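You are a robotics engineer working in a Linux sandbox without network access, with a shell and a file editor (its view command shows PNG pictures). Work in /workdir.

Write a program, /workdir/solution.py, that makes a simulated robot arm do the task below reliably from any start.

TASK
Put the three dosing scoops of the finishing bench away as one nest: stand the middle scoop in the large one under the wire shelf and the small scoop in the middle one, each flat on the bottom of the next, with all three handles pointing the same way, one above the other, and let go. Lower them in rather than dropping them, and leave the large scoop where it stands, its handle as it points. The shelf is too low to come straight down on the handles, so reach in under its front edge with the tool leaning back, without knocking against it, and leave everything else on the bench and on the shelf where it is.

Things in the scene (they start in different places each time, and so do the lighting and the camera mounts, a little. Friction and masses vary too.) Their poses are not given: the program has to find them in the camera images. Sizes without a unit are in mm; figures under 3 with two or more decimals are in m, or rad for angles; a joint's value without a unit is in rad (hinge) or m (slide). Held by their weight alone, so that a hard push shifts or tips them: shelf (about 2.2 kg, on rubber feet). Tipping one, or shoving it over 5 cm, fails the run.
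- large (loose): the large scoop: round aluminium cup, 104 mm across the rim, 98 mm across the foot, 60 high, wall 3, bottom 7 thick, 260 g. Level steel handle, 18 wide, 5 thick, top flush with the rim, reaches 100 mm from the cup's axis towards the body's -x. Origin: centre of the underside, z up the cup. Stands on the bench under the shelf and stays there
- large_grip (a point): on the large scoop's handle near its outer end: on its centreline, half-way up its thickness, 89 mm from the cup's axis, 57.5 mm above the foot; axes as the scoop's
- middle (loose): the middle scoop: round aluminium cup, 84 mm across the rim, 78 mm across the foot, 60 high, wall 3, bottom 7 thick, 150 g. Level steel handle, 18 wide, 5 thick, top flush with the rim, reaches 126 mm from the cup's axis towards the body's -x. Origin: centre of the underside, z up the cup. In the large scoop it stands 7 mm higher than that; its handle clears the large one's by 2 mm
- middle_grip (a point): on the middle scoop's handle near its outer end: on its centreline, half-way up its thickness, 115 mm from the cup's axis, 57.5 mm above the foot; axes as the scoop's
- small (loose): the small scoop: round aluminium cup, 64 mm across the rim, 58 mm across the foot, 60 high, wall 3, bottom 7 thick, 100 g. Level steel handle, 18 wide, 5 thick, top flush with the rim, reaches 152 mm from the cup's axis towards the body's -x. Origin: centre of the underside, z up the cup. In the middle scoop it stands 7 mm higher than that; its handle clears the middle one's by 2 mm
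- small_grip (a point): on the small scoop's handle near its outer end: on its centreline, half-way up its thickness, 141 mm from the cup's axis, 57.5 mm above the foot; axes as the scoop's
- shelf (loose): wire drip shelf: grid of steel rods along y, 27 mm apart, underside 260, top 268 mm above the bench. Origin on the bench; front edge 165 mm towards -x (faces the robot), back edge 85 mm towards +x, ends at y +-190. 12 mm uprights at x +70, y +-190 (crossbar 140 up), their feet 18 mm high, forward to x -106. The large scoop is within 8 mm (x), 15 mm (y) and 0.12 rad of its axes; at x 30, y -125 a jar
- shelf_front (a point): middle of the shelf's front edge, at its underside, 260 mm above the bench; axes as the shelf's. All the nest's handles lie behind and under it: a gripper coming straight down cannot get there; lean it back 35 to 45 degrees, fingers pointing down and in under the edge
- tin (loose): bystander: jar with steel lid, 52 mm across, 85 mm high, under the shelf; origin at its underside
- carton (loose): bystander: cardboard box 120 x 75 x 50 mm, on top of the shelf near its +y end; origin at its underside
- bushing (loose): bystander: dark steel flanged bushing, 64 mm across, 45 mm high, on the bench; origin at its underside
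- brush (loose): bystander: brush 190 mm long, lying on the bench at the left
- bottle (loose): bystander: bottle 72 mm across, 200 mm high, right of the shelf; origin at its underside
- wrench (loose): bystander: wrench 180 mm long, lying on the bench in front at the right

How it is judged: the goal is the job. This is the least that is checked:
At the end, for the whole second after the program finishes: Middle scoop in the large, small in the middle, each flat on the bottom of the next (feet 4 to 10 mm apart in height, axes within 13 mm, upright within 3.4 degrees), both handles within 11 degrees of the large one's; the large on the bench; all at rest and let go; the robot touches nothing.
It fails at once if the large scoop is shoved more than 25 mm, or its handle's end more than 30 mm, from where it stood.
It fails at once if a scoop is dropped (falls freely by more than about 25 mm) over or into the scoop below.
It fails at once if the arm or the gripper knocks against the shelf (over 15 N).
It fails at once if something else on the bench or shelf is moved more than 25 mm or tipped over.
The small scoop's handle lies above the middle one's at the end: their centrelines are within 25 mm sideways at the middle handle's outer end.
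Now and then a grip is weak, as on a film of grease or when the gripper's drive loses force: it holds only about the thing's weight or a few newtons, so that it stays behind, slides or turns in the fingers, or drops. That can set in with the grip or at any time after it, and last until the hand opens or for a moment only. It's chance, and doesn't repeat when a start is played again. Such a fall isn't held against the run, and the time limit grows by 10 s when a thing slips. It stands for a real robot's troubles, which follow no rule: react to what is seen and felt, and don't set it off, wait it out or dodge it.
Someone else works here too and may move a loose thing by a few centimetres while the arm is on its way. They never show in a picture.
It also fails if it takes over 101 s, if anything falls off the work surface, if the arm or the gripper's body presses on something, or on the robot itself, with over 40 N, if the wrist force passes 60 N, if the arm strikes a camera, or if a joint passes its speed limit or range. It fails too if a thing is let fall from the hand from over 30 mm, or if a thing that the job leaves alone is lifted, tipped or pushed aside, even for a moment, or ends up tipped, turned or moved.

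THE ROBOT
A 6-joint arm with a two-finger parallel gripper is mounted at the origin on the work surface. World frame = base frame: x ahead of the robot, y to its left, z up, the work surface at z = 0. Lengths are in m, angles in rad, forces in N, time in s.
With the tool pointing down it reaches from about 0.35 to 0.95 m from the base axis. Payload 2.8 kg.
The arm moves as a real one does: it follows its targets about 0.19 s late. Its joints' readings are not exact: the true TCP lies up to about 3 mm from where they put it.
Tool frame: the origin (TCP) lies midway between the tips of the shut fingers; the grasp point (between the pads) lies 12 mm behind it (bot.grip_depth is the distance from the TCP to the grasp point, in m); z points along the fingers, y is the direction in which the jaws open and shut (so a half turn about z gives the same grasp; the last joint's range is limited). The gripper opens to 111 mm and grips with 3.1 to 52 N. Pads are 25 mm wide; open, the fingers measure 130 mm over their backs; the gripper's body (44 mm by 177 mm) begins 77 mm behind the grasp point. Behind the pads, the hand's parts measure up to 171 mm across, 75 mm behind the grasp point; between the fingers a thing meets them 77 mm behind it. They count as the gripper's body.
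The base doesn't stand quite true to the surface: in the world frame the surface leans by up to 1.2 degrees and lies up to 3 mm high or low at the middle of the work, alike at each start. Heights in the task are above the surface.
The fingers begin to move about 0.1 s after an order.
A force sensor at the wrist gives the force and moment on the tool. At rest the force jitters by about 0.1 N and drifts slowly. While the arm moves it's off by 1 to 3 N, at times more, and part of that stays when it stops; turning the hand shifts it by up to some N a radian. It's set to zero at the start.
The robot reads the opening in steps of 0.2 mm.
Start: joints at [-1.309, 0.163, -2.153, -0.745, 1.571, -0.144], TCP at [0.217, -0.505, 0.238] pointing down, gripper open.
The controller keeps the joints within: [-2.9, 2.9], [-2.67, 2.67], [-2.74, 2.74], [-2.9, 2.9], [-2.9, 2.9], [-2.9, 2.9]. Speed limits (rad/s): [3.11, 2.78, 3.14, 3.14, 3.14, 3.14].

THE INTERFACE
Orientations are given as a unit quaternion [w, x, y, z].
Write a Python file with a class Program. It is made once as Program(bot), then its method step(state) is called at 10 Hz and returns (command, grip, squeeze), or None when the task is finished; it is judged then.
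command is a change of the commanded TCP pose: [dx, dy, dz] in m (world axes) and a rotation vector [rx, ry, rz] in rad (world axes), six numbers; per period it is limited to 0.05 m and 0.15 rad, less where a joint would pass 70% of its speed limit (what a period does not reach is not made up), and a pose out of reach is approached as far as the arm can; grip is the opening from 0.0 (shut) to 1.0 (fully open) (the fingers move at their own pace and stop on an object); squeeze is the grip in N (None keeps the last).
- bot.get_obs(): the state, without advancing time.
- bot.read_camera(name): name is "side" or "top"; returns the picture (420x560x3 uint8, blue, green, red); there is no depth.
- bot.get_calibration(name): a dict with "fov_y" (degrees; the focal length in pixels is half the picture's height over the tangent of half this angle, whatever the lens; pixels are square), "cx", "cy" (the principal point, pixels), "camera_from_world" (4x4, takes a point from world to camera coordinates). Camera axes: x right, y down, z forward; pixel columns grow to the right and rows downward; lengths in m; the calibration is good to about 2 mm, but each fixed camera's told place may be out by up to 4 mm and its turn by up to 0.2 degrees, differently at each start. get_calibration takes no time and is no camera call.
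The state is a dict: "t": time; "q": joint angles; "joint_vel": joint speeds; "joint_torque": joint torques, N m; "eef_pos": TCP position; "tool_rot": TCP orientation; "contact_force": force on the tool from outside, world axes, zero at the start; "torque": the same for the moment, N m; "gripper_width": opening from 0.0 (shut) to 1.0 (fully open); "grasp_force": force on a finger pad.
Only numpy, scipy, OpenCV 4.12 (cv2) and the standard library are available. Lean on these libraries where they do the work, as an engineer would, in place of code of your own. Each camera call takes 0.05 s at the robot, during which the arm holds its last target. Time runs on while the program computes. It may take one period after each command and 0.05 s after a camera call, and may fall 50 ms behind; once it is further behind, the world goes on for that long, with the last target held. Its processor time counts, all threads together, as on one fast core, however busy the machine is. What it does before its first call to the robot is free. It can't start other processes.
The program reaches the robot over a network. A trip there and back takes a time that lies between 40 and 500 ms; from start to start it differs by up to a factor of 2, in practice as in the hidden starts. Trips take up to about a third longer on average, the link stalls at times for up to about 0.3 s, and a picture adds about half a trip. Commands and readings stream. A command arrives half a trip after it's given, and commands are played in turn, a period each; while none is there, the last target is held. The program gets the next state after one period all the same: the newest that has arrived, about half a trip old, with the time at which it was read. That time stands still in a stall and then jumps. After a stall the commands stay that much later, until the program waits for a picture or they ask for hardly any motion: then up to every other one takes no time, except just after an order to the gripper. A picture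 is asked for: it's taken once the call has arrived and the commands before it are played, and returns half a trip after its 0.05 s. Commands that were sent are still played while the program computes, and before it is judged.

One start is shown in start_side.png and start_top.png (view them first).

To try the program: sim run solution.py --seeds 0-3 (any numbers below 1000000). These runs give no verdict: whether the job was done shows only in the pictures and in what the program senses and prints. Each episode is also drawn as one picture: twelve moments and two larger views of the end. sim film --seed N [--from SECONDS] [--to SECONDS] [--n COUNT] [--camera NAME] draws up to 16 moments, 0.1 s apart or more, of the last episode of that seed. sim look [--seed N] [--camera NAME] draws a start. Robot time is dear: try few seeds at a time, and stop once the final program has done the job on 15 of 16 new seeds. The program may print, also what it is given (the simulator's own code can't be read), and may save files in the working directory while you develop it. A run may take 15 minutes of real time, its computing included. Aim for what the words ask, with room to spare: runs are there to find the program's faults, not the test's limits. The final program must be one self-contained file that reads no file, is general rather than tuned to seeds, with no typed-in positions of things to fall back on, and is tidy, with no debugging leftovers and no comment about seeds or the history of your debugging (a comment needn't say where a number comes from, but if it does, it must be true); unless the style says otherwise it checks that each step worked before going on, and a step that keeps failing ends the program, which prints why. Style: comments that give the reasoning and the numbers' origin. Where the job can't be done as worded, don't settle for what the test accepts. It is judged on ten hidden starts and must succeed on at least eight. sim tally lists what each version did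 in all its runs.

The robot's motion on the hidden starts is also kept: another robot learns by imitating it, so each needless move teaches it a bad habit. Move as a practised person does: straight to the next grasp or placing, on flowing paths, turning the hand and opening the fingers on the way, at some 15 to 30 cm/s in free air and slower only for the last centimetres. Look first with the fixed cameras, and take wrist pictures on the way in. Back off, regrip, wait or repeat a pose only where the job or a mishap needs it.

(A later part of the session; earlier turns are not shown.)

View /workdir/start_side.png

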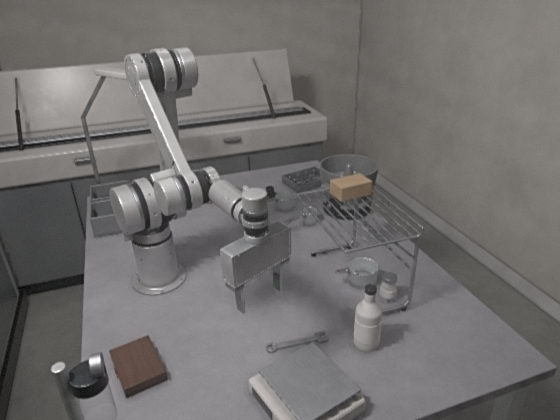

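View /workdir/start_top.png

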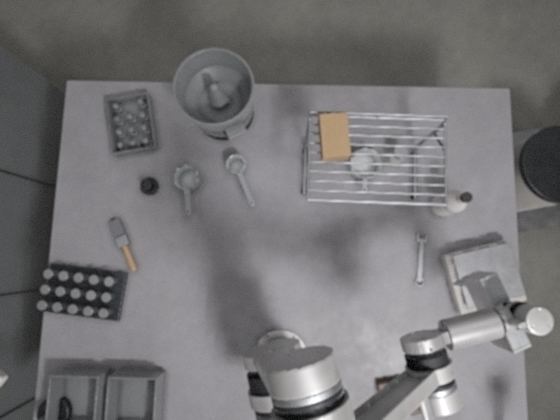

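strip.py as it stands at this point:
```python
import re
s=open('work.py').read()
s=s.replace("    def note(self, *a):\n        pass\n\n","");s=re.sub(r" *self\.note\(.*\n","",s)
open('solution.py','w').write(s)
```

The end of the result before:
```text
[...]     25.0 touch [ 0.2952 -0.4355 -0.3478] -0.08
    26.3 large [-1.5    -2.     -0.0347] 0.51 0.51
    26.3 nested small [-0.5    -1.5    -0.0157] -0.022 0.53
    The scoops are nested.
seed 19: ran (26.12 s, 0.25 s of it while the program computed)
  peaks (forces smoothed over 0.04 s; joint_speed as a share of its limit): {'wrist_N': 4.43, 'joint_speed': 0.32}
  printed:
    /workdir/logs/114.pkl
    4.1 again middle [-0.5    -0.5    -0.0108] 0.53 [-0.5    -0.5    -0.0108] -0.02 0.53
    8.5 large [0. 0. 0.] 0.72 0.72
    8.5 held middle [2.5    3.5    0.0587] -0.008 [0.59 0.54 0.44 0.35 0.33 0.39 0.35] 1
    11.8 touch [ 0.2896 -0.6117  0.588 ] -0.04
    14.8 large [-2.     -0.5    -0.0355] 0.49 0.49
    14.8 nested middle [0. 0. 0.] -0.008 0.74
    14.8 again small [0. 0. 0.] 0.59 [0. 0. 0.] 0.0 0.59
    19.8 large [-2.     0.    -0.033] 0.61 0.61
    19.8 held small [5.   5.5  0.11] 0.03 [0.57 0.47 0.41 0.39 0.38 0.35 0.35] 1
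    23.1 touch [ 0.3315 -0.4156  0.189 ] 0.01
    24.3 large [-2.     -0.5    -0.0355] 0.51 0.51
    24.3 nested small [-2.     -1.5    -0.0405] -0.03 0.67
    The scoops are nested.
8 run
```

```bash
cd /workdir && python3 strip.py; wc solution.py; sed -n 1,420p solution.py
```

```bash
cd /workdir && sed -n 421,1100p solution.py
```

```text
  934  6502 49922 solution.py
"""Nest the middle and the small dosing scoop in the large one under the wire shelf.

Each scoop is taken by its handle's end with the tool already leaning back, so
it stays level all the way. It is carried to a station just short of the nest,
where both cameras measure it against the large scoop in the same pictures:
their calibration errors, which are as large as the 7 mm of play between the
cups, drop out of that difference. The wrist's moment tells whether the scoop
still hangs from the hand, and when it has come to rest in the nest.
"""
from collections import Counter, deque, namedtuple

import cv2
import numpy as np
from scipy.optimize import least_squares
from scipy.spatial.transform import Rotation

# ---------------------------------------------------------------- the scene

# Rim radius, foot radius, the handle's reach and the foot's height in the finished nest are from
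# the task. The grip lies 6 mm inside the task's grip point: in trials the cup drooped badly when
# the pads were a few millimetres beyond that point, and they still cleared the handle below at 8.
Scoop = namedtuple("Scoop", "name rim foot reach seat grip")
LARGE = Scoop("large", 0.052, 0.049, 0.100, 0.000, None)
MIDDLE = Scoop("middle", 0.042, 0.039, 0.126, 0.007, 0.109)
SMALL = Scoop("small", 0.032, 0.029, 0.152, 0.014, 0.135)
CUP_HEIGHT, WALL, BOTTOM = 0.060, 0.003, 0.007
HANDLE_WIDTH, HANDLE_THICK = 0.018, 0.005
HANDLE_STEP = 0.026             # each handle in the nest reaches this much beyond the one below

# The shelf in its own frame, likewise. The feet run from FOOT_FRONT back to the uprights.
SHELF_FRONT, SHELF_BACK, SHELF_END = -0.165, 0.085, 0.190
SHELF_Z, ROD_RADIUS, ROD_COUNT = 0.264, 0.004, 10
UPRIGHT_X, UPRIGHT_RADIUS, FOOT_FRONT = 0.070, 0.006, -0.106

UP = np.array([0.0, 0.0, 1.0])

# Where a thing stands: its origin, its turn about z and, if it was seen, how well it matched.
Spot = namedtuple("Spot", "place yaw score", defaults=[0.0])


def bench_z(x, y):
    """The bench's height, the same at each start: a plane through four fingertip touches."""
    return -0.0027 + 0.0165 * (x - 0.39) + 0.005 * y


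def on_bench(place, height=0.0):
    return np.array([place[0], place[1], bench_z(place[0], place[1]) + height])


def heading(yaw):
    """Level unit vector(s) at this angle from the world's x axis."""
    return np.stack([np.cos(yaw), np.sin(yaw), np.zeros_like(yaw)], -1)


def turned(points, yaw):
    """Points (..., 3) turned about z."""
    c, s = np.cos(yaw), np.sin(yaw)
    x, y, z = np.moveaxis(np.asarray(points, float), -1, 0)
    return np.stack([c * x - s * y, s * x + c * y, z + 0 * c], -1)


def apart(a, b):
    """Distance in plan."""
    return np.linalg.norm((a - b)[..., :2], axis=-1)


def to_segment(points, a, b):
    """Distance in plan from points to the segment ab."""
    along = np.clip((points - a)[..., :2] @ (b - a)[:2] / apart(a, b) ** 2, 0, 1)
    return apart(points, a + along[..., None] * (b - a))


def to_scoop(points, scoop, spot):
    """Distance in plan from points to a scoop's cup or handle."""
    end = spot.place - scoop.reach * heading(spot.yaw)
    return np.minimum(apart(points, spot.place) - scoop.rim, to_segment(points, spot.place, end) - HANDLE_WIDTH / 2)


def span(half, step):
    n = int(round(half / step))
    return np.arange(-n, n + 1) * step


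def grid(centre, half, step):
    """Places (rows, columns, 3) around the centre, parallel to the bench."""
    hx, hy = np.broadcast_to(half, 2)
    x, y = np.meshgrid(span(hx, step), span(hy, step))
    return centre + np.stack([x, y, bench_z(x, y) - bench_z(0, 0)], -1)


# ------------------------------------------------------------------- vision

STEP, RIM, ROD = range(3)       # kinds of outline: a plain edge, a rim, a thin rod
DIRECTIONS = 12                 # edge filters, 15 degrees apart
# Brightness and two colour differences: a scoop may differ from the bench in tint alone.
OPPONENT = np.array([[1 / 3, 1 / 3, 1 / 3], [0, -1.0, 1.0], [1.0, -0.5, -0.5]], np.float32)


def edge_filters():
    """Odd (edge) and even (line) filters, as narrow as the lens's blur and drawn out along the edge."""
    v, u = np.mgrid[-4:5, -4:5]
    bank = []
    for angle in np.arange(DIRECTIONS) * np.pi / DIRECTIONS:
        along = u * np.cos(angle) + v * np.sin(angle)
        across = (v * np.cos(angle) - u * np.sin(angle)) / 0.85
        bell = np.exp(-0.5 * (across ** 2 + (along / 1.7) ** 2))
        odd, even = across * bell, (1 - across ** 2) * bell
        even -= bell * even.sum() / bell.sum()
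        bank.append([(k / np.linalg.norm(k)).astype(np.float32) for k in (odd, even)])
    return bank


FILTERS = edge_filters()


class Camera:
    def __init__(self, name, calibration):
        pose = np.asarray(calibration["camera_from_world"])
        focal = 210 / np.tan(np.radians(calibration["fov_y"]) / 2)
        lens = np.array([[focal, 0, calibration["cx"]], [0, focal, calibration["cy"]], [0, 0, 1]])
        self.name = name
        self.matrix = lens @ pose[:3]
        self.centre = -pose[:3, :3].T @ pose[:3, 3]
        self.shelf = None       # the shelf as this camera sees it, once found

    def align(self, place, seen_at):
        """Shift the principal point so that a thing which was seen at `seen_at` is found at `place`."""
        self.matrix[:2] += np.outer(self.project(seen_at) - self.project(place), self.matrix[2])

    def project(self, points):
        h = points @ self.matrix[:, :3].T + self.matrix[:, 3]
        return h[..., :2] / h[..., 2:]

    def direction(self, points, tangents):
        """The angle in the picture of short lines in space."""
        d = self.project(points + 0.001 * tangents) - self.project(points)
        return np.arctan2(d[..., 1], d[..., 0])

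    def shelf_mask(self, shape):
        """The pixels that look through the shelf."""
        mask = np.zeros(shape, np.uint8)
        if self.shelf is not None:
            x, y = (SHELF_FRONT - 0.008, SHELF_BACK), SHELF_END
            corners = [[x[0], -y, SHELF_Z], [x[0], y, SHELF_Z], [x[1], y, SHELF_Z], [x[1], -y, SHELF_Z]]
            pixels = self.project(self.shelf.place + turned(corners, self.shelf.yaw))
            cv2.fillConvexPoly(mask, pixels.round().astype(np.int32), 1)
        return mask > 0


# Points of a model's outline about its origin, with their tangents, kinds and weights.
Outline = namedtuple("Outline", "points tangents kinds weights")


def joined(parts):
    """One outline from (points, tangents, kind, weight) pieces."""
    return Outline(np.vstack([p for p, _, _, _ in parts]),
                   np.vstack([np.broadcast_to(t, p.shape) for p, t, _, _ in parts]),
                   np.concatenate([np.full(len(p), k) for p, _, k, _ in parts]),
                   np.concatenate([np.full(len(p), w) for p, _, _, w in parts]))


def cup_outline(scoop, view, inside=False, filled=False):
    """What shows of a cup from the direction `view`, if it stands `inside` another or is `filled` by one."""
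    angles = np.arange(48) * np.pi / 24
    radial, tangent = heading(angles), heading(angles + np.pi / 2)
    slant = view / view[2]
    oblique = np.hypot(*slant[:2]) > 1
    seen = (radial @ slant > -0.5) | (not (filled and oblique))
    parts = [((scoop.rim - WALL / 2) * radial[seen] + CUP_HEIGHT * UP, tangent[seen], RIM, 1.0)]
    if not filled:
        floor = (scoop.foot - WALL) * radial + BOTTOM * UP
        seen = apart(floor, (BOTTOM - CUP_HEIGHT) * slant) < scoop.rim - 0.009
        parts.append((floor[seen], tangent[seen], STEP, 0.3))
    if not inside:
        foot = scoop.foot * radial
        seen = (apart(foot, -CUP_HEIGHT * slant) > scoop.rim + 0.006) & (radial @ view > 0)
        parts.append((foot[seen], tangent[seen], STEP, 0.4))
    if oblique and not inside:
        for side in (-1, 1):
            out = heading(np.arctan2(view[1], view[0]) + side * np.pi / 2)
            parts.append((np.linspace(scoop.foot * out, scoop.rim * out + CUP_HEIGHT * UP, 9)[1:-1], UP, STEP, 0.8))
    return joined(parts)


def handle_outline(scoop, view, hidden=0.0, inside=False):
    """The handle's two edges and its end, less the length `hidden` by the arm; `view` in the scoop's axes."""
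    x = -np.arange(scoop.rim + 0.007, scoop.reach - 0.005 - hidden, 0.004)
    parts = []
    for side in (-1, 1):
        near = side * view[1] > 0
        edge = np.c_[x, 0 * x + side * HANDLE_WIDTH / 2, 0 * x + CUP_HEIGHT - HANDLE_THICK * near]
        if inside and near and abs(view[1]) > view[2]:
            edge = edge[x < HANDLE_STEP - scoop.reach]      # elsewhere it merges with the handle below
        parts.append((edge, [1.0, 0, 0], STEP, 0.8))
    if not hidden:
        end = np.array([[-scoop.reach, y, CUP_HEIGHT - HANDLE_THICK / 2] for y in (-0.002, 0, 0.002)])
        parts.append((end, [0, 1.0, 0], STEP, 0.8))
    return joined(parts)


def shelf_outline():
    """The two end rails, and the rods as far as the carton leaves them in view."""
    front, back = SHELF_FRONT + ROD_RADIUS, SHELF_BACK - ROD_RADIUS
    parts = [(np.linspace([x, -0.18, SHELF_Z], [x, 0.06, SHELF_Z], 8), [0, 1.0, 0], ROD, 1.0)
             for x in np.linspace(front, back, ROD_COUNT)]
    parts += [(np.linspace([front, y, SHELF_Z], [back, y, SHELF_Z], 20), [1.0, 0, 0], ROD, 1.0)
              for y in (-SHELF_END, SHELF_END)]
    return joined(parts)


class EdgeMap:
    """How strongly each kind of outline shows, per pixel and direction, in the part of a picture around a place.

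    Bare metal on a grey bench is lighter or darker as the light falls, so the
    sign is dropped and the strength is taken against the contrast nearby.
    """
    NOISE = 7.0     # a few times the pictures' noise of about 2 grey levels

    def __init__(self, camera, picture, centre, half_size, heights=(-0.02, CUP_HEIGHT + 0.04)):
        self.camera = camera
        hx, hy = np.broadcast_to(half_size, 2)
        corners = camera.project(centre + np.array([[x, y, z] for x in (-hx, hx) for y in (-hy, hy) for z in heights]))
        limit = np.array(picture.shape[1::-1])
        self.origin = np.clip(corners.min(0).astype(int) - 5, 0, limit - 16)
        (u0, v0), (u1, v1) = self.origin, np.clip(corners.max(0).astype(int) + 6, self.origin + 16, limit)
        image = picture[v0:v1, u0:u1]
        # The brown carton is the one strongly coloured thing that can get in the way.
        carton = cv2.dilate((image[..., 2] > 1.35 * image[..., 0] + 8).astype(np.uint8), np.ones((3, 3))) > 0

        # The rods can glare far brighter than what lies below; an opening across them wipes them out.
        self.behind_rods = camera.shelf_mask(picture.shape[:2])[v0:v1, u0:u1]
        self.rod_angle = 0.0
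        if camera.shelf is not None:
            self.rod_angle = camera.direction(camera.shelf.place + SHELF_Z * UP, heading(camera.shelf.yaw + np.pi / 2))
            across = np.ones((5, 1) if abs(np.cos(self.rod_angle)) > 0.9 else (1, 4), np.uint8)
            image = np.where(self.behind_rods[..., None], cv2.morphologyEx(image, cv2.MORPH_OPEN, across), image)

        image = cv2.transform(image.astype(np.float32), OPPONENT)
        grey = np.ascontiguousarray(image[..., 0])
        add = np.ones((1, 3), np.float32)
        edge = np.array([cv2.transform(cv2.filter2D(image, -1, odd) ** 2, add) for odd, _ in FILTERS])
        line = np.array([cv2.filter2D(grey, -1, even) for _, even in FILTERS])
        nearby = 2 * cv2.GaussianBlur(edge.mean(0), (0, 0), 2.0) + self.NOISE ** 2
        # A rim shows as an edge or as a bright line, a rod mostly as a line of either sign.
        energy = np.array([edge, 0.6 * edge + 3 * np.maximum(line, 0) ** 2, 0.4 * edge + 3 * line ** 2])
        strength = np.sqrt(energy / nearby)
        strength -= 0.7 * strength.mean(1, keepdims=True)      # texture shows in all directions alike
        strength[:, :, carton] = 0.25       # neither for nor against an outline
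        self.height, self.width = grey.shape
        self.maps = strength.reshape(-1, self.width)

    def match(self, outline, places, yaws):
        """The weighted sum of edge strength (yaws, places) along the outline, and the sum of weights (yaws, 1)."""
        middle = places.mean(0)
        points = turned(outline.points, yaws[:, None]) + middle
        angle = self.camera.direction(points, turned(outline.tangents, yaws[:, None]))
        layer = outline.kinds * DIRECTIONS + np.round(angle * DIRECTIONS / np.pi).astype(int) % DIRECTIONS
        base = (points @ self.camera.matrix[:, :3].T + self.camera.matrix[:, 3]).astype(np.float32)
        shift = ((places - middle) @ self.camera.matrix[:, :3].T).astype(np.float32)
        u, v, w = (base[:, None, :, i] + shift[None, :, None, i] for i in range(3))
        u = np.clip(u / w - np.float32(self.origin[0]), 0, self.width - 1)
        v = np.clip(v / w - np.float32(self.origin[1]), 0, self.height - 1)

        # Seen through the shelf, an edge that runs along the rods proves nothing.
        centre = len(places) // 2
        masked = self.behind_rods[v[:, centre].astype(int), u[:, centre].astype(int)]
        weights = outline.weights * ~(masked & (np.abs(np.sin(angle - self.rod_angle)) < 0.4))

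        v += (layer * self.height).astype(np.float32)[:, None]
        found = np.array([cv2.remap(self.maps, a, b, cv2.INTER_LINEAR) for a, b in zip(u, v)])
        return np.einsum("mnk,mk->mn", found, weights.astype(np.float32)), weights.sum(1)[:, None]


def match_all(maps, outlines, places, yaws):
    """EdgeMap.match, added up over the cameras."""
    results = [edges.match(outline, places, yaws) for edges, outline in zip(maps, outlines)]
    return sum(r[0] for r in results), sum(r[1] for r in results)


def pitched(outline, scoop, pitch, yaw):
    """The outline of a scoop heading along `yaw`, turned cup-down about its grip."""
    turn = Rotation.from_rotvec(pitch * heading(yaw + np.pi / 2))
    grip = CUP_HEIGHT * UP - scoop.grip * heading(yaw)
    return outline._replace(points=turn.apply(outline.points - grip) + grip, tangents=turn.apply(outline.tangents))


def fit_scoop(maps, scoop, guess, reach, swing, hidden=0.0, inside=False, filled=False, pitch=0.0, trust=np.inf):
    """The best pose within `reach` and `swing` of a guess: a coarse grid, then a fine one.

    The score falls with the square of the distance from the guess, by 0.03 at the distance `trust`.
    """
    place, yaw = guess.place, guess.yaw
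    views = [edges.camera.centre - place for edges in maps]
    cups = [cup_outline(scoop, view, inside, filled) for view in views]
    handles = [handle_outline(scoop, turned(view, -yaw), hidden, inside) for view in views]
    if pitch:
        cups = [pitched(cup, scoop, pitch, yaw) for cup in cups]
        handles = [pitched(handle, scoop, pitch, 0.0) for handle in handles]
    for half, step, half_turn, turn_step in ((reach, 0.002, swing, 0.03), (0.002, 0.0005, 0.03, 0.0075)):
        places, yaws = grid(place, half, step).reshape(-1, 3), yaw + span(half_turn, turn_step)
        doubt = 0.03 * (apart(places, guess.place) / trust) ** 2
        cup_sum, cup_weight = match_all(maps, cups, places, np.zeros(1))
        best = np.argsort(cup_sum[0] / cup_weight[0] - doubt)[-60:]     # try the handle only where the cup fits
        handle_sum, handle_weight = match_all(maps, handles, places[best], yaws)
        total = (cup_sum[:, best] + handle_sum) / (cup_weight + handle_weight) - doubt[best]
        i, j = np.unravel_index(total.argmax(), total.shape)
        place, yaw = places[best[j]], yaws[i]
    return Spot(place, yaw, total[i, j])


def search_scoop(maps, scoop, centre, half_size, count, hidden=0.0):
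    """Poses in a whole area, best first: the `count` likeliest rims, each with the handle that fits it best."""
    places = grid(centre, half_size, 0.004)
    rim = Outline(*(a[::2] for a in cup_outline(scoop, UP, inside=True, filled=True)))
    ring = np.array([match_all(maps, [rim] * len(maps), rows.reshape(-1, 3), np.zeros(1))[0].reshape(rows.shape[:2])
                     for rows in np.array_split(places, len(places))])[:, 0]
    peaks = np.flatnonzero(ring == cv2.dilate(ring, np.ones((5, 5))))
    yaws = span(1.4, 0.04)      # beyond that, the handle points away from the robot
    fits = []
    for place in places.reshape(-1, 3)[peaks[np.argsort(ring.flat[peaks])[-count:]]]:
        handles = [handle_outline(scoop, edges.camera.centre - place, hidden) for edges in maps]
        strength = match_all(maps, handles, grid(place, 0.003, 0.003).reshape(-1, 3), yaws)[0]
        fits.append(fit_scoop(maps, scoop, Spot(place, yaws[strength.max(1).argmax()]), 0.006, 0.09, hidden))
    return sorted(fits, key=lambda fit: -fit.score)


def fit_shelf(camera, picture, large):
    """The shelf, from its rods. The window around the large scoop is narrower than the rods' 27 mm pitch."""
    centre = large.place - [0.003, 0, 0]        # the bench's slope leans the shelf's top towards the robot
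    edges = EdgeMap(camera, picture, centre - [0.04, 0, 0], (0.18, 0.24), (SHELF_Z,))
    outline, place, yaw = shelf_outline(), centre, large.yaw
    for half, step, half_turn, turn_step in (((0.009, 0.021), 0.003, 0.45, 0.015), (0.002, 0.001, 0.015, 0.005)):
        places, yaws = grid(place, half, step).reshape(-1, 3), yaw + span(half_turn, turn_step)
        strength, weight = edges.match(outline, places, yaws)
        i, j = np.unravel_index(strength.argmax(), strength.shape)
        place, yaw = places[j], yaws[i]
    return Spot(place, yaw, strength[i, j] / weight[i, 0])


# ------------------------------------------------------------------ the arm
# A hand pose is [x, y, z, yaw, lean]: the grasp point, the direction in plan in
# which the fingers point, and their angle from straight down. The jaws stay level.

# Link lengths, fitted to logged joint and TCP readings.
SHOULDER_Z, UPPER_ARM, FOREARM, WRIST_OFFSET, WRIST_LINK = 0.2974, 0.4161, 0.3506, 0.0791, 0.2192
WRIST_TO_GRASP = 0.2204
SHELF_MARGIN = 0.020


def raised(pose, height):
    return pose + [0, 0, height, 0, 0]


def tool_axes(poses):
    ahead, lean = heading(poses[..., 3]), poses[..., 4:]
    x, z = np.cos(lean) * ahead + np.sin(lean) * UP, np.sin(lean) * ahead - np.cos(lean) * UP
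    return x, heading(poses[..., 3] - np.pi / 2), z


def arm_room(poses):
    """Room (n, 3) left at the arm's three tight spots when it leans back; negative is too little.

    They are the ends of joint 3 (-2.74) and joint 4 (-2.9), counted at 0.2 m per
    rad, and joint 4's housing, some 45 mm in radius, which sinks towards the bench.
    """
    z = tool_axes(poses)[2]
    wrist = poses[:, :3] - WRIST_TO_GRASP * z
    radius = np.sqrt(np.maximum(wrist[:, 0] ** 2 + wrist[:, 1] ** 2 - WRIST_OFFSET ** 2, 1e-6))
    q1 = np.arctan2(wrist[:, 1], wrist[:, 0]) - np.arctan2(WRIST_OFFSET, radius)
    pitch = np.arctan2(-z[:, 2], np.sum(z * heading(q1), -1))
    r, h = radius - WRIST_LINK * np.sin(pitch), wrist[:, 2] - WRIST_LINK * np.cos(pitch) - SHOULDER_Z
    bend = np.arccos(np.clip((r * r + h * h - UPPER_ARM ** 2 - FOREARM ** 2) / (2 * UPPER_ARM * FOREARM), -1, 1))
    q2 = np.arctan2(r, h) - np.arctan2(FOREARM * np.sin(bend), UPPER_ARM + FOREARM * np.cos(bend))
    return np.c_[0.2 * (2.70 - bend), 0.2 * (2.86 + pitch - q2 - bend), h + SHOULDER_Z - 0.075]


def shelf_room(poses, shelf):
    """Distance (n) from the gripper's body and the wrist to the shelf's front and end rails, less the margin."""
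    front = SHELF_FRONT + ROD_RADIUS
    rails = np.vstack([np.linspace([front, -SHELF_END, SHELF_Z], [front, SHELF_END, SHELF_Z], 20)]
                      + [np.linspace([front, y, SHELF_Z], [0, y, SHELF_Z], 12)[1:] for y in (-SHELF_END, SHELF_END)])
    offsets = shelf.place + turned(rails, shelf.yaw) - poses[:, None, :3]
    x, y, z = (np.einsum("nkd,nd->nk", offsets, axis) for axis in tool_axes(poses))

    def distance(*excess):
        return np.sqrt(sum(np.maximum(e, 0) ** 2 for e in excess)) + np.minimum(np.max(excess, 0), 0)

    # The body is 44 by 177 mm, from 77 to about 180 mm behind the grasp point; the wrist is under 80 mm across.
    body = distance(np.abs(x) - 0.022, np.abs(y) - 0.0885, np.abs(z + 0.1285) - 0.0515)
    wrist = distance(np.hypot(x, y) - 0.04, np.abs(z + 0.23) - 0.05)
    return np.minimum(body, wrist).min(1) - ROD_RADIUS - SHELF_MARGIN


def room(poses, shelf, held=None):
    """All margins (n, k) of the poses, with those of a held cup from the shelf's uprights."""
    poses = np.atleast_2d(poses)
    margins = [arm_room(poses), shelf_room(poses, shelf)]
    if held is not None:
        cups = poses[:, :3] + held.grip * heading(poses[:, 3])
        uprights = shelf.place + turned([[UPRIGHT_X, y, 0] for y in (-SHELF_END, SHELF_END)], shelf.yaw)
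        margins.append(apart(cups[:, None], uprights) - held.rim - UPRIGHT_RADIUS - SHELF_MARGIN)
    return np.column_stack(margins)


def plan(start, goal, shelf, held=None):
    """Poses from start to goal: a straight line, bowed as little as keeps all margins. None if no bow does.

    Leaning back, the arm cannot pass close to its base, and farther out stands the shelf.
    """
    u = np.linspace(0, 1, 21)[:, None]
    line = start + u * (goal - start)
    shapes = np.hstack([3 * u * (1 - u) ** 2, 3 * u ** 2 * (1 - u)])       # a cubic's two inner control points
    ways = [np.r_[heading(np.arctan2(*line[10, 1::-1])), 0, 0], [0, 0, 0, 2.0, 0]]     # outwards, and turning
    if held is None:
        ways += [[0, 0, 1.0, 0, 0], [0, 0, 0, 0, 4.0]]      # an empty hand may also sink and lean sooner or later
    ways = np.array(ways)
    allowed = np.minimum(room(line[[0, -1]], shelf, held).min(0), 0)        # the ends are as they are

    def path(bow):
        return line + shapes @ bow.reshape(2, -1) @ ways
```

```text

    def shortfall(bow):
        poses = path(bow)[1:-1]
        margins = np.c_[room(poses, shelf, held) - allowed, poses[:, 2] - min(start[2], goal[2]),
                        max(start[4], goal[4]) - poses[:, 4]]
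        return np.minimum(margins, 0).ravel()

    bow = np.zeros(2 * len(ways))
    if shortfall(bow).any():
        bow = least_squares(lambda b: np.r_[b, 60 * shortfall(b)], bow, x_scale=0.05, ftol=1e-3, max_nfev=25).x
    return path(bow) if shortfall(bow).min() > -0.005 else None


# ------------------------------------------------------------------ the job

PERIOD = 0.1
FREE, CARRY, BRISK, ACROSS, NEAR = 0.28, 0.22, 0.14, 0.12, 0.09     # speeds, m/s
CREEP = 0.007                   # the arm runs on some 0.3 s after a touch is felt
TURN_RADIUS = 0.25              # in timing a move, a turn of 1 rad counts as this much travel
EASING = np.array([1, 2, 2, 2, 1]) / 8      # averaging over 0.5 s rounds starts, stops and corners

# The middle scoop's handle ends 39 mm behind the shelf's edge and needs the steeper lean;
# the small one's is gripped nearer the robot, where joint 4 allows less.
LEAN = {MIDDLE: np.radians(40), SMALL: np.radians(37)}
LEAST_LEAN = np.radians(24)     # only for a scoop that a mishap has left too near the base for more
# Gripping 1.5 mm above the handle's middle keeps the fingertips off the handle below in the nest.
GRIP_Z = CUP_HEIGHT - HANDLE_THICK / 2 + 0.0015
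ABOVE_GRIP = 0.042              # the fingertips hang 17 mm below the grasp point and must pass over the handles
MOST_SAG = 0.006                # the pads give a little: the held cup may hang this far below level
OVER_RIM = MOST_SAG + 0.006     # the held cup's foot, if level, above the rim it crosses
PITCHES = np.radians([1, 3, 5, 8, 12, 17, 23])      # of the held scoop; a sound grip gives the first two
OVER_BENCH = 0.030              # clears the shelf's 18 mm feet; from this low, a slipping scoop lands upright
STROKE = 0.111
OPEN, AJAR, SHUT = 0.060 / STROKE, 0.045 / STROKE, 0.0
FIRM = 50.0                     # the pads alone hold the cup's moment, so grip nearly as hard as the hand can
FULL_HOLD = 0.0167              # the pads squash to 17.0 mm or more on a good length of handle, further on its tip
LOOSE = 3.1                     # the least the hand can do: the handle turns in it as in a hinge
HAND_MOMENT = 0.68              # N m, the hand's own weight at the wrist per sine of the lean, as measured
HANGING = 0.12                  # N m at the wrist; hanging free, the small scoop gives over 0.2, resting under 0.1
SEEN, PLAINLY_SEEN = 0.36, 0.47     # match scores: a scoop that is there gives 0.4 to 0.9, bare clutter mostly less
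ALIGNED = 0.12                  # rad between handles: 11 degrees less the cameras' doubt of about 4
INSET_STEP = 0.005
TRIES = 5


class GiveUp(Exception):
    """The job cannot go on."""


class Mishap(Exception):
    """A try at this scoop has failed and the hand is empty; another try may work."""

    def __init__(self, scoop, what):
        super().__init__(f"the {scoop.name} scoop {what}")
        self.scoop = scoop


class Program:
    def __init__(self, bot):
        self.bot = bot
        self.state = bot.get_obs()
        self.cameras = [Camera(name, bot.get_calibration(name)) for name in ("top", "side")]
        self.tcp = np.array(self.state["eef_pos"], float)       # the commanded TCP and its turn
        self.turn = Rotation.from_quat(self.state["tool_rot"], scalar_first=True)
        self.pose = self.measured()                             # the commanded hand pose
        self.opening, self.squeeze = 1.0, FIRM
        self.moments = deque([0.0], maxlen=4)
        self.tare = 0.0
        self.inset = 0.0        # how much further in than planned the handles have proved to need gripping
        self.spots = {}         # where each scoop stands, as last seen
        self.shelf = None
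        self.steps = self.job()

    def step(self, state):
        fresh = state["t"] > self.state["t"]
        self.state = state
        if fresh:
            yaw, lean = self.measured()[3:]
            self.moments.append(np.dot(state["torque"], heading(yaw + np.pi / 2)) - HAND_MOMENT * np.sin(lean))
        try:
            self.pose = np.array(next(self.steps))
        except StopIteration:
            return None
        except GiveUp as reason:
            print("Giving up:", reason)
            return None
        axes = tool_axes(self.pose)
        tcp, turn = self.pose[:3] + self.bot.grip_depth * axes[2], Rotation.from_matrix(np.column_stack(axes))
        command = np.r_[tcp - self.tcp, (turn * self.turn.inv()).as_rotvec()]
        self.tcp, self.turn = tcp, turn
        return command, self.opening, self.squeeze

    # ---- feeling

    def measured(self):
        x, y, z = Rotation.from_quat(self.state["tool_rot"], scalar_first=True).as_matrix().T
        grasp = self.state["eef_pos"] - self.bot.grip_depth * z
        return np.r_[grasp, np.arctan2(y[0], -y[1]), np.arctan2(x[2], -z[2])]

    def width(self):
        return self.state["gripper_width"] * STROKE

    def holding(self):
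        return abs(self.width() - HANDLE_WIDTH) < 0.004

    def gripping(self):
        return self.holding() and self.state["grasp_force"] > FIRM / 3

    def load(self):
        """The scoop's moment about the jaws' axis. It hardly changes with the arm's motion, unlike the force."""
        return self.moments[-1] - self.tare

    def unloaded(self):
        """Whether the scoop has left the fingers or rests on something. A jerk alone dips one reading a little."""
        loads = np.array(self.moments)[-2:] - self.tare
        return loads[-1] < 0.6 * HANGING or loads.max() < HANGING or not self.gripping()

    # ---- moving

    def glide(self, *legs, until=None):
        """Flow through legs of (pose or poses, speed). Stops short, and returns True, when `until` comes true."""
        if not legs:
            return False
        poses, times = [self.pose], [0.0]
        for waypoints, speed in legs:
            for pose in np.atleast_2d(waypoints):
                length = np.linalg.norm((pose - poses[-1]) * [1, 1, 1, TURN_RADIUS, TURN_RADIUS])
                poses.append(pose)
                times.append(times[-1] + length / speed)
        clock = PERIOD * np.arange(2 - len(EASING), np.ceil(times[-1] / PERIOD) + len(EASING))
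        track = [np.convolve(np.interp(clock, times, column), EASING, "valid") for column in np.transpose(poses)]
        for pose in np.transpose(track):
            yield pose
            if until is not None and until():
                return True
        return False

    def wait(self, until, periods):
        for _ in range(periods):
            if until():
                return True
            yield self.pose
        return until()

    def settle(self, until=lambda: False):
        """Wait for the arm to catch up with its target; returns `until`, which also ends the wait."""
        yield from self.wait(lambda: until() or np.linalg.norm((self.measured() - self.pose)[:3]) < 0.002, 10)
        return until()

    def halt(self):
        """Stop where the arm is: its target has run ahead by the lag, so take that back."""
        here = self.measured()
        yield from np.linspace(self.pose, here, 2 + int(np.linalg.norm((here - self.pose)[:3]) / 0.04))[1:]

    def route(self, start, goal, held=None):
        path = plan(start, goal, self.shelf, held)
        if path is None:
            raise GiveUp("no path keeps clear of the shelf within the arm's reach")
        return path

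    def hand_pose(self, scoop, spot, lean, height=0.0):
        """The hand's pose when it holds the scoop level, `height` above this spot."""
        return np.r_[spot.place - scoop.grip * heading(spot.yaw) + (GRIP_Z + height) * UP, spot.yaw, lean]

    def held_spot(self, scoop, pose):
        """Where the scoop is when the hand, at this pose, holds it level."""
        return Spot(pose[:3] + scoop.grip * heading(pose[3]) - GRIP_Z * UP, pose[3])

    # ---- looking

    def pictures(self):
        return [self.bot.read_camera(camera.name) for camera in self.cameras]

    def edge_maps(self, pictures, centre, half_size):
        return [EdgeMap(camera, picture, centre, half_size) for camera, picture in zip(self.cameras, pictures)]

    def survey(self):
        """Find the three scoops and the shelf anywhere in the arm's reach, and make the two cameras agree."""
        top, side = self.cameras
        top_picture, side_picture = self.pictures()
        centre, area = on_bench([0.62, 0.0]), np.array([0.14, 0.46])

        # The side camera sees the large scoop below the shelf, the top camera only through it.
        side_edges = EdgeMap(side, side_picture, centre, area + 0.1)
        from_side = search_scoop([side_edges], LARGE, centre, area, 5)[0]
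        if from_side.score < SEEN:
            raise GiveUp("the large scoop is not to be seen")
        side.shelf = top.shelf = shelf = fit_shelf(side, side_picture, from_side)
        if shelf.score < SEEN:
            raise GiveUp("the shelf is not to be seen over the large scoop")
        edges = EdgeMap(top, top_picture, centre, area + [0.15, 0.1])
        from_side = fit_scoop([side_edges], LARGE, from_side._replace(yaw=shelf.yaw), 0.004, 0.12)
        from_top = fit_scoop([edges], LARGE, from_side._replace(yaw=shelf.yaw), 0.02, 0.12)

        # Across the side camera's view the two are about equally good; along it (y) the top one is better.
        shift = (from_top.place - from_side.place) * [0.45, 0.8, 0]
        place = on_bench(from_side.place + shift)
        top.align(place, from_top.place)
        side.align(place, from_side.place)
        side.shelf = top.shelf = self.shelf = shelf._replace(place=shelf.place + shift)
        # Its handle is short and faint: take its direction from both pictures, within 0.12 rad of the shelf's.
        large = fit_scoop([edges, side_edges], LARGE, Spot(place, shelf.yaw), 0.0, 0.12)._replace(place=place)

        # One scoop's outline half fits the other, so take the best pair of different things.
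        middles, smalls = (search_scoop([edges], scoop, centre, area, 8) for scoop in (MIDDLE, SMALL))
        pairs = [(m, s) for m in middles for s in smalls if apart(m.place, s.place) > 0.06
                 and min(apart(m.place, large.place), apart(s.place, large.place)) > 0.06]
        middle, small = max(pairs, key=lambda pair: pair[0].score + pair[1].score, default=[Spot(centre, 0.0)] * 2)
        if min(middle.score, small.score) < SEEN:
            raise GiveUp("the middle and the small scoop are not both to be seen")
        self.spots = {LARGE: large, MIDDLE: middle, SMALL: small}

    def in_large(self, scoop):
        return apart(self.spots[scoop].place, self.spots[LARGE].place) < LARGE.rim - scoop.rim + 0.010

    def on_open_bench(self, scoop, maps, centre, reach):
        """The best pose of the scoop around this place that is clear of the other scoops."""
        fits = search_scoop(maps, scoop, centre, reach, 5, hidden=0.03)
        return next((fit for fit in fits if all(
            apart(fit.place, spot.place) > scoop.rim + other.foot - 0.01
            for other, spot in self.spots.items() if other is not scoop)), Spot(centre, 0.0))

    def follow(self, scoop, pictures):
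        """Look for a scoop on the bench at its last spot and around it; the elbow above hides the handle's end."""
        old = self.spots[scoop]
        reach = 0.06 if old.score else 0.11     # someone may move it a few centimetres; a fall may take it farther
        maps = self.edge_maps(pictures, old.place, reach + scoop.reach)
        here = fit_scoop(maps, scoop, old, 0.012, 0.06, hidden=0.03, trust=0.01)
        new = self.on_open_bench(scoop, maps, old.place, reach)
        if new.score < here.score + 0.04:
            new = here
        if new.score < SEEN:
            raise GiveUp(f"the {scoop.name} scoop is not to be seen standing on the bench")
        # An earlier view without the arm in it was the clearer one: keep it unless the scoop has moved.
        if old.score and apart(new.place, old.place) < 0.008 and abs(new.yaw - old.yaw) < 0.12:
            return
        # Away from the shelf the top camera alone is the more exact.
        clear = apart(new.place, self.shelf.place) > SHELF_END + 0.1
        self.spots[scoop] = fit_scoop(maps[:1], scoop, new, 0.006, 0.06, hidden=0.02) if clear else new

    def follow_large(self, maps):
        """Take note if the large scoop has moved: its outline then fits clearly better elsewhere."""
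        old, filled = self.spots[LARGE], self.in_large(MIDDLE)
        same, moved = (fit_scoop(maps, LARGE, old, reach, 0.0, hidden=0.02 * filled, filled=filled)
                       for reach in (0.0, 0.044))
        if moved.score < 0.75 * SEEN:       # filled and in the hand's shadow, it can be faint
            raise GiveUp("the large scoop is no longer to be seen where it stood")
        if moved.score > max(same.score + 0.04, PLAINLY_SEEN):
            yaw = old.yaw
            if filled:
                self.spots[MIDDLE] = self.spots[MIDDLE]._replace(place=self.spots[MIDDLE].place + moved.place - old.place)
            elif (swung := fit_scoop(maps, LARGE, moved, 0.0, 0.3)).score > moved.score + 0.04:
                yaw = swung.yaw
            self.spots[LARGE] = moved._replace(yaw=yaw)

    def check_nested(self, scoop, pictures):
        """See that the scoop stands in the nest with its handle in line."""
        maps = self.edge_maps(pictures, self.spots[LARGE].place, 0.19)
        self.follow_large(maps)
        large = self.spots[LARGE]
        seat = Spot(large.place + scoop.seat * UP, large.yaw)
        # Rims inside rims are easily mixed up, so hold the fit near the centre.
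        seen = fit_scoop(maps, scoop, seat, 0.010, 0.7, inside=True, trust=0.006)
        if seen.score < PLAINLY_SEEN:
            fallen = self.on_open_bench(scoop, self.edge_maps(pictures, large.place, 0.3), large.place, 0.15)
            if fallen.score > PLAINLY_SEEN:
                self.spots[scoop] = fallen
                raise Mishap(scoop, "fell beside the nest")
        if seen.score < SEEN:
            raise GiveUp(f"the {scoop.name} scoop is neither flat in the nest nor standing beside it")
        self.spots[scoop] = seen
        if abs(seen.yaw - large.yaw) > ALIGNED:
            raise Mishap(scoop, "has its handle out of line")

    # ---- the steps

    def grasp_pose(self, scoop, spot):
        """The grasp, with as much of the wanted lean as the arm has room for there, and the pose above it."""
        leans = np.arange(LEAN[scoop], LEAST_LEAN, -np.radians(1))
        poses = np.array([[self.hand_pose(scoop, spot, lean, h) for h in (0, ABOVE_GRIP)] for lean in leans])
        # At rest, and for this one pose, part of the margins may be spent.
        least = room(poses.reshape(-1, 5), self.shelf) + [0.004, 0.004, 0, 0.008]
        least = np.minimum(least.reshape(len(leans), -1).min(1), 0)
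        if least.max() < -0.004:
            raise GiveUp(f"the {scoop.name} scoop's handle is out of reach for a leaning tool")
        return poses[least.argmax()]

    def approach(self, grasp, above):
        """Bring the open hand over the handle, unless it is there or astride the handle already."""
        if apart(self.pose, grasp) < 0.012 and abs(self.pose[3] - grasp[3]) < 0.15:
            return []
        start = raised(self.pose, max(0, above[2] - self.pose[2]))
        return [(start, BRISK), (self.route(start, above), FREE if apart(start, above) > 0.1 else BRISK)]

    def pick(self, scoop):
        self.opening, self.squeeze = OPEN, FIRM
        yield from self.glide(*self.approach(*self.grasp_pose(scoop, self.spots[scoop])))
        # Someone may have moved it meanwhile: look as late as possible.
        if not self.in_large(scoop):
            pictures = self.pictures()
            if scoop is SMALL:
                self.check_nested(MIDDLE, pictures)
            self.follow(scoop, pictures)
        spot = self.spots[scoop]
        grasp, above = self.grasp_pose(scoop, spot._replace(place=spot.place + self.inset * heading(spot.yaw)))
        yield from self.glide(*self.approach(grasp, above), (grasp, NEAR))
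        # The fingers take longer to close than the arm to catch up.
        self.opening = SHUT
        yield from self.wait(lambda: self.width() < HANDLE_WIDTH + 0.002, 15)
        self.tare = np.median(self.moments)     # mostly from before the pads touched
        if not (yield from self.wait(self.gripping, 2)):
            yield from self.open_hand()
            raise Mishap(scoop, "gave no firm grip")
        if self.width() < FULL_HOLD and self.inset < 2 * INSET_STEP:
            self.inset += INSET_STEP
            yield from self.open_hand()
            raise Mishap(scoop, "was caught only by its handle's tip")

    def open_hand(self):
        self.opening, self.squeeze = AJAR, FIRM
        if not (yield from self.wait(lambda: self.width() > HANDLE_WIDTH + 0.006, 20)):
            raise GiveUp("the gripper does not open")

    def ease_down(self, *legs):
        """Lower a scoop that has turned in the fingers, so that it turns back and stands flat, and let go."""
        def yielding():
            if self.load() < -HANGING:      # the grip has come back and is pressing the cup down
                self.squeeze = LOOSE
        yield from self.glide(*legs, until=yielding)
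        yield from self.settle()
        yield from self.open_hand()

    def set_down(self, scoop, path):
        """After a slip on the path to the station: stand the scoop on bare bench in view of the cameras.

        That is the station once the cup is past the shelf's foot, else the nearest free place before the shelf.
        """
        def before_shelf(poses):
            cups = poses[..., :3] + scoop.grip * heading(poses[..., 3])
            return turned(cups - self.shelf.place, -self.shelf.yaw)[..., 1] - SHELF_END

        pose = self.pose
        if self.holding():
            free = np.minimum(self.room_by_scoops(scoop, path), before_shelf(path) - scoop.rim - 0.02)
            pose = path[np.argmin(apart(path, pose) - 10 * np.minimum(free, 0)) if before_shelf(pose) > 0 else -1]
        spot = self.held_spot(scoop, pose)
        self.spots[scoop] = spot = spot._replace(place=on_bench(spot.place))
        if self.holding():
            down = self.grasp_pose(scoop, spot)[0]
            over = np.r_[down[:2], self.pose[2], down[3], self.pose[4]]
            yield from self.ease_down((over, NEAR), (raised(down, 0.006), NEAR * 0.7), (down, NEAR / 3))
        else:
            yield from self.open_hand()

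    def room_by_scoops(self, scoop, path):
        """The least room in plan, at each pose, between the other scoops and the held cup or the fingers."""
        cups = path[:, :3] + scoop.grip * heading(path[:, 3])
        return np.min([to_scoop(points, other, spot) - radius - 0.008
                       for other, spot in self.spots.items() if other is not scoop
                       for points, radius in ((cups, scoop.rim), (path[:, :3], 0.025))], 0)

    def station(self, scoop):
        """The pose just short of the nest, in front of it and to the left, with the cup high enough to go in.

        Here neither the carton nor the held cup hides the other cup, and below is bare bench.
        """
        large = self.spots[LARGE]
        height = scoop.seat - BOTTOM + CUP_HEIGHT + OVER_RIM
        angles, turns = (a.ravel() for a in np.meshgrid(np.radians(np.arange(45, 91, 5)), [0, 0.05, 0.1, 0.15, 0.2]))
        places = large.place - (LARGE.rim + scoop.rim + 0.012) * heading(large.yaw - angles)
        poses = np.array([self.hand_pose(scoop, Spot(place, large.yaw + turn), self.pose[4], height)
                          for place, turn in zip(places, turns)])
        # As far to the front as the arm has room for; a turn of the hand buys room, but only take one that is on the way.
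        detour = np.maximum(poses[:, 3] - max(self.pose[3], large.yaw), 0)
        cost = angles + 0.5 * turns + 2 * detour - 1000 * np.minimum(room(poses, self.shelf, scoop).min(1), 0)
        return poses[cost.argmin()]

    def carry(self, scoop):
        """Lift and take the scoop to the station, as low as the things on the way allow."""
        start, station = self.pose, self.station(scoop)
        lifted = raised(start, OVER_BENCH)
        if self.room_by_scoops(scoop, np.linspace(start, station, 20)[:-2]).min() < 0:
            lifted[2] = station[2]
        path = self.route(lifted, station, scoop)

        lift = []       # (height, load) as the cup leaves the bench

        def drooping():
            """Whether the cup still leant on the bench when the hand had risen by more than the allowed sag."""
            full = [load for height, load in lift if height > 0.018]
            return len(full) >= 2 and any(load < 0.6 * np.mean(full) for height, load in lift if MOST_SAG < height < 0.018)

        def failing():
            height = self.measured()[2] - start[2] - 0.001      # the arm rests about 1 mm above its target
            if len(lift) < 10:
                lift.append((height, self.load()))
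            return (self.unloaded() or drooping()) if height > MOST_SAG else not self.gripping()

        legs = (raised(start, 0.02), NEAR), (lifted, BRISK), (path, CARRY)
        if (yield from self.glide(*legs, until=failing)) or (yield from self.settle(failing)):
            drooped = not self.unloaded()
            yield from self.halt()
            yield from self.set_down(scoop, path)
            self.inset = min(self.inset + INSET_STEP * drooped, 2 * INSET_STEP)
            raise Mishap(scoop, "drooped in the grip" if drooped else "slipped on the way")

    def aim(self, scoop):
        """At the station: see where the held scoop and the nest are, and return the hand's pose that seats it."""
        held = self.held_spot(scoop, self.pose)
        maps = self.edge_maps(self.pictures(), (held.place + self.spots[LARGE].place) / 2, 0.17)
        self.follow_large(maps)
        # A slip too brief to be felt leaves the cup hanging too low to cross the rim, so fit its pitch too.
        fits = [fit_scoop(maps, scoop, held, 0.016, 0.06, hidden=0.04, pitch=pitch, trust=0.012) for pitch in PITCHES]
        best = np.argmax([fit.score - 0.25 * pitch for fit, pitch in zip(fits, PITCHES)])
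        # Unseen, it is taken to be where it was gripped: it is still felt to hang.
        seen, pitch = (fits[best], PITCHES[best]) if fits[best].score > SEEN else (held, PITCHES[0])
        yield self.pose         # a fresh reading, after the time the pictures took
        if self.unloaded() or pitch > PITCHES[1]:
            yield from self.set_down(scoop, self.pose[None])
            raise Mishap(scoop, "has turned in the fingers")

        large = self.spots[LARGE]
        error = (seen.place - held.place) * [1, 1, 0]
        # The handle may sit askew between the soft pads; believe that as far as both cup and handle show it.
        skew = np.median([0, error @ heading(held.yaw + np.pi / 2) / scoop.grip, seen.yaw - held.yaw])
        place = large.place - error
        if scoop is SMALL:      # follow the middle scoop as far as it stands off centre beyond the cameras' doubt
            offset = (self.spots[MIDDLE].place - large.place) * [1, 1, 0]
            place = place + offset * (1 - 0.002 / max(np.linalg.norm(offset), 0.002))
        return self.hand_pose(scoop, Spot(place, large.yaw - skew), self.pose[4] + pitch - PITCHES[0], scoop.seat)

    def duck(self, scoop, pose):
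        """The pose, tipped back about the rear of the cup's foot as far as the shelf's edge demands."""
        pivot = (scoop.grip - scoop.foot) * heading(pose[3]) - GRIP_Z * UP
        tilts = np.radians(np.arange(13))
        arms = Rotation.from_rotvec(tilts[:, None] * heading(pose[3] - np.pi / 2)).apply(pivot)
        poses = pose + np.c_[pivot - arms, 0 * tilts, tilts]
        clear = shelf_room(poses, self.shelf) > 0
        if not clear.any():
            raise GiveUp("the large scoop stands too far under the shelf")
        return poses[clear.argmax()]

    def lower_in(self, scoop, seat):
        """From the station over the rim and down until the scoop stands; then let go. True if all felt right."""
        station, load, twist = self.pose, self.load(), self.state["torque"][2]
        over = self.duck(scoop, np.r_[seat[:2], station[2], seat[3:]])

        def bumped():
            """Whether the cup is jolted or pushed sideways on its way across; the move itself gives under 0.08 N m."""
            return apart(self.measured(), seat) > LARGE.rim and (
                abs(self.state["torque"][2] - twist) > 0.14 or self.load() - load > 0.18)

        # Creeping down the first millimetres lets the arm finish its sideways move above the rim.
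        legs = (over, ACROSS), (raised(over, -0.002), CREEP), (raised(seat, 0.003), NEAR), (raised(seat, -0.006), CREEP)
        if not (yield from self.glide(*legs, until=lambda: self.unloaded() or bumped())):
            raise GiveUp(f"the {scoop.name} scoop finds no bottom in the nest")
        stop = self.measured()
        self.spots[scoop] = self.held_spot(scoop, seat)
        if stop[2] < seat[2] + 0.005:
            yield np.r_[seat[:2], stop[2], seat[3:]]
            yield from self.open_hand()
            return True

        yield from self.halt()
        # Only a firm grip presses: then it is the rim that is in the way, 53 mm above the seat. Else it has slipped.
        on_rim = self.load() < -HANGING and self.gripping() and 0.042 < stop[2] - seat[2] < 0.058
        if on_rim or apart(stop, seat) > LARGE.rim:
            yield from self.glide(([over, station] if on_rim else station, NEAR))
            yield from self.set_down(scoop, station[None])
            raise Mishap(scoop, "met the rim" if on_rim else "slipped short of the nest")
        if self.holding():      # the cup below is under it, so the way on is the shortest way to safety
            centred = over if stop[2] > over[2] - 0.003 else self.pose
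            yield from self.ease_down((centred, NEAR), (raised(seat, 0.006), NEAR * 0.7), (seat, NEAR / 3))
        else:
            yield from self.open_hand()
        return False

    def straighten(self, scoop):
        """Turn a scoop that stands in the nest about its own axis, just off the bottom, until its handle is in line."""
        spot = self.held_spot(scoop, self.pose)._replace(yaw=self.spots[LARGE].yaw)
        seat = self.hand_pose(scoop, spot, self.pose[4])
        yield from self.ease_down(([raised(self.pose, MOST_SAG), raised(seat, MOST_SAG)], NEAR / 2), (seat, NEAR / 4))

    def withdraw(self):
        """Back out along the fingers, from under the shelf's edge."""
        yield from self.glide((self.pose - np.r_[0.055 * tool_axes(self.pose)[2], 0, 0], BRISK))

    def job(self):
        self.survey()
        scoop, failures = MIDDLE, Counter()
        while True:
            try:
                yield from self.pick(scoop)
                if self.in_large(scoop):
                    yield from self.straighten(scoop)
                    felt_right = False
                else:
                    yield from self.carry(scoop)
                    seat = yield from self.aim(scoop)
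                    felt_right = yield from self.lower_in(scoop, seat)
                # If the middle scoop felt right, the pictures before the next grasp serve to confirm it.
                if scoop is SMALL or not felt_right:
                    yield from self.withdraw()
                    self.check_nested(scoop, self.pictures())
                if scoop is SMALL:
                    print("The scoops are nested.")
                    return
                scoop = SMALL
            except Mishap as mishap:
                scoop = mishap.scoop
                failures[scoop] += 1
                if failures[scoop] == TRIES:
                    raise GiveUp(f"{mishap}, on its try number {TRIES}")
                print(f"Trying again: {mishap}.")
```

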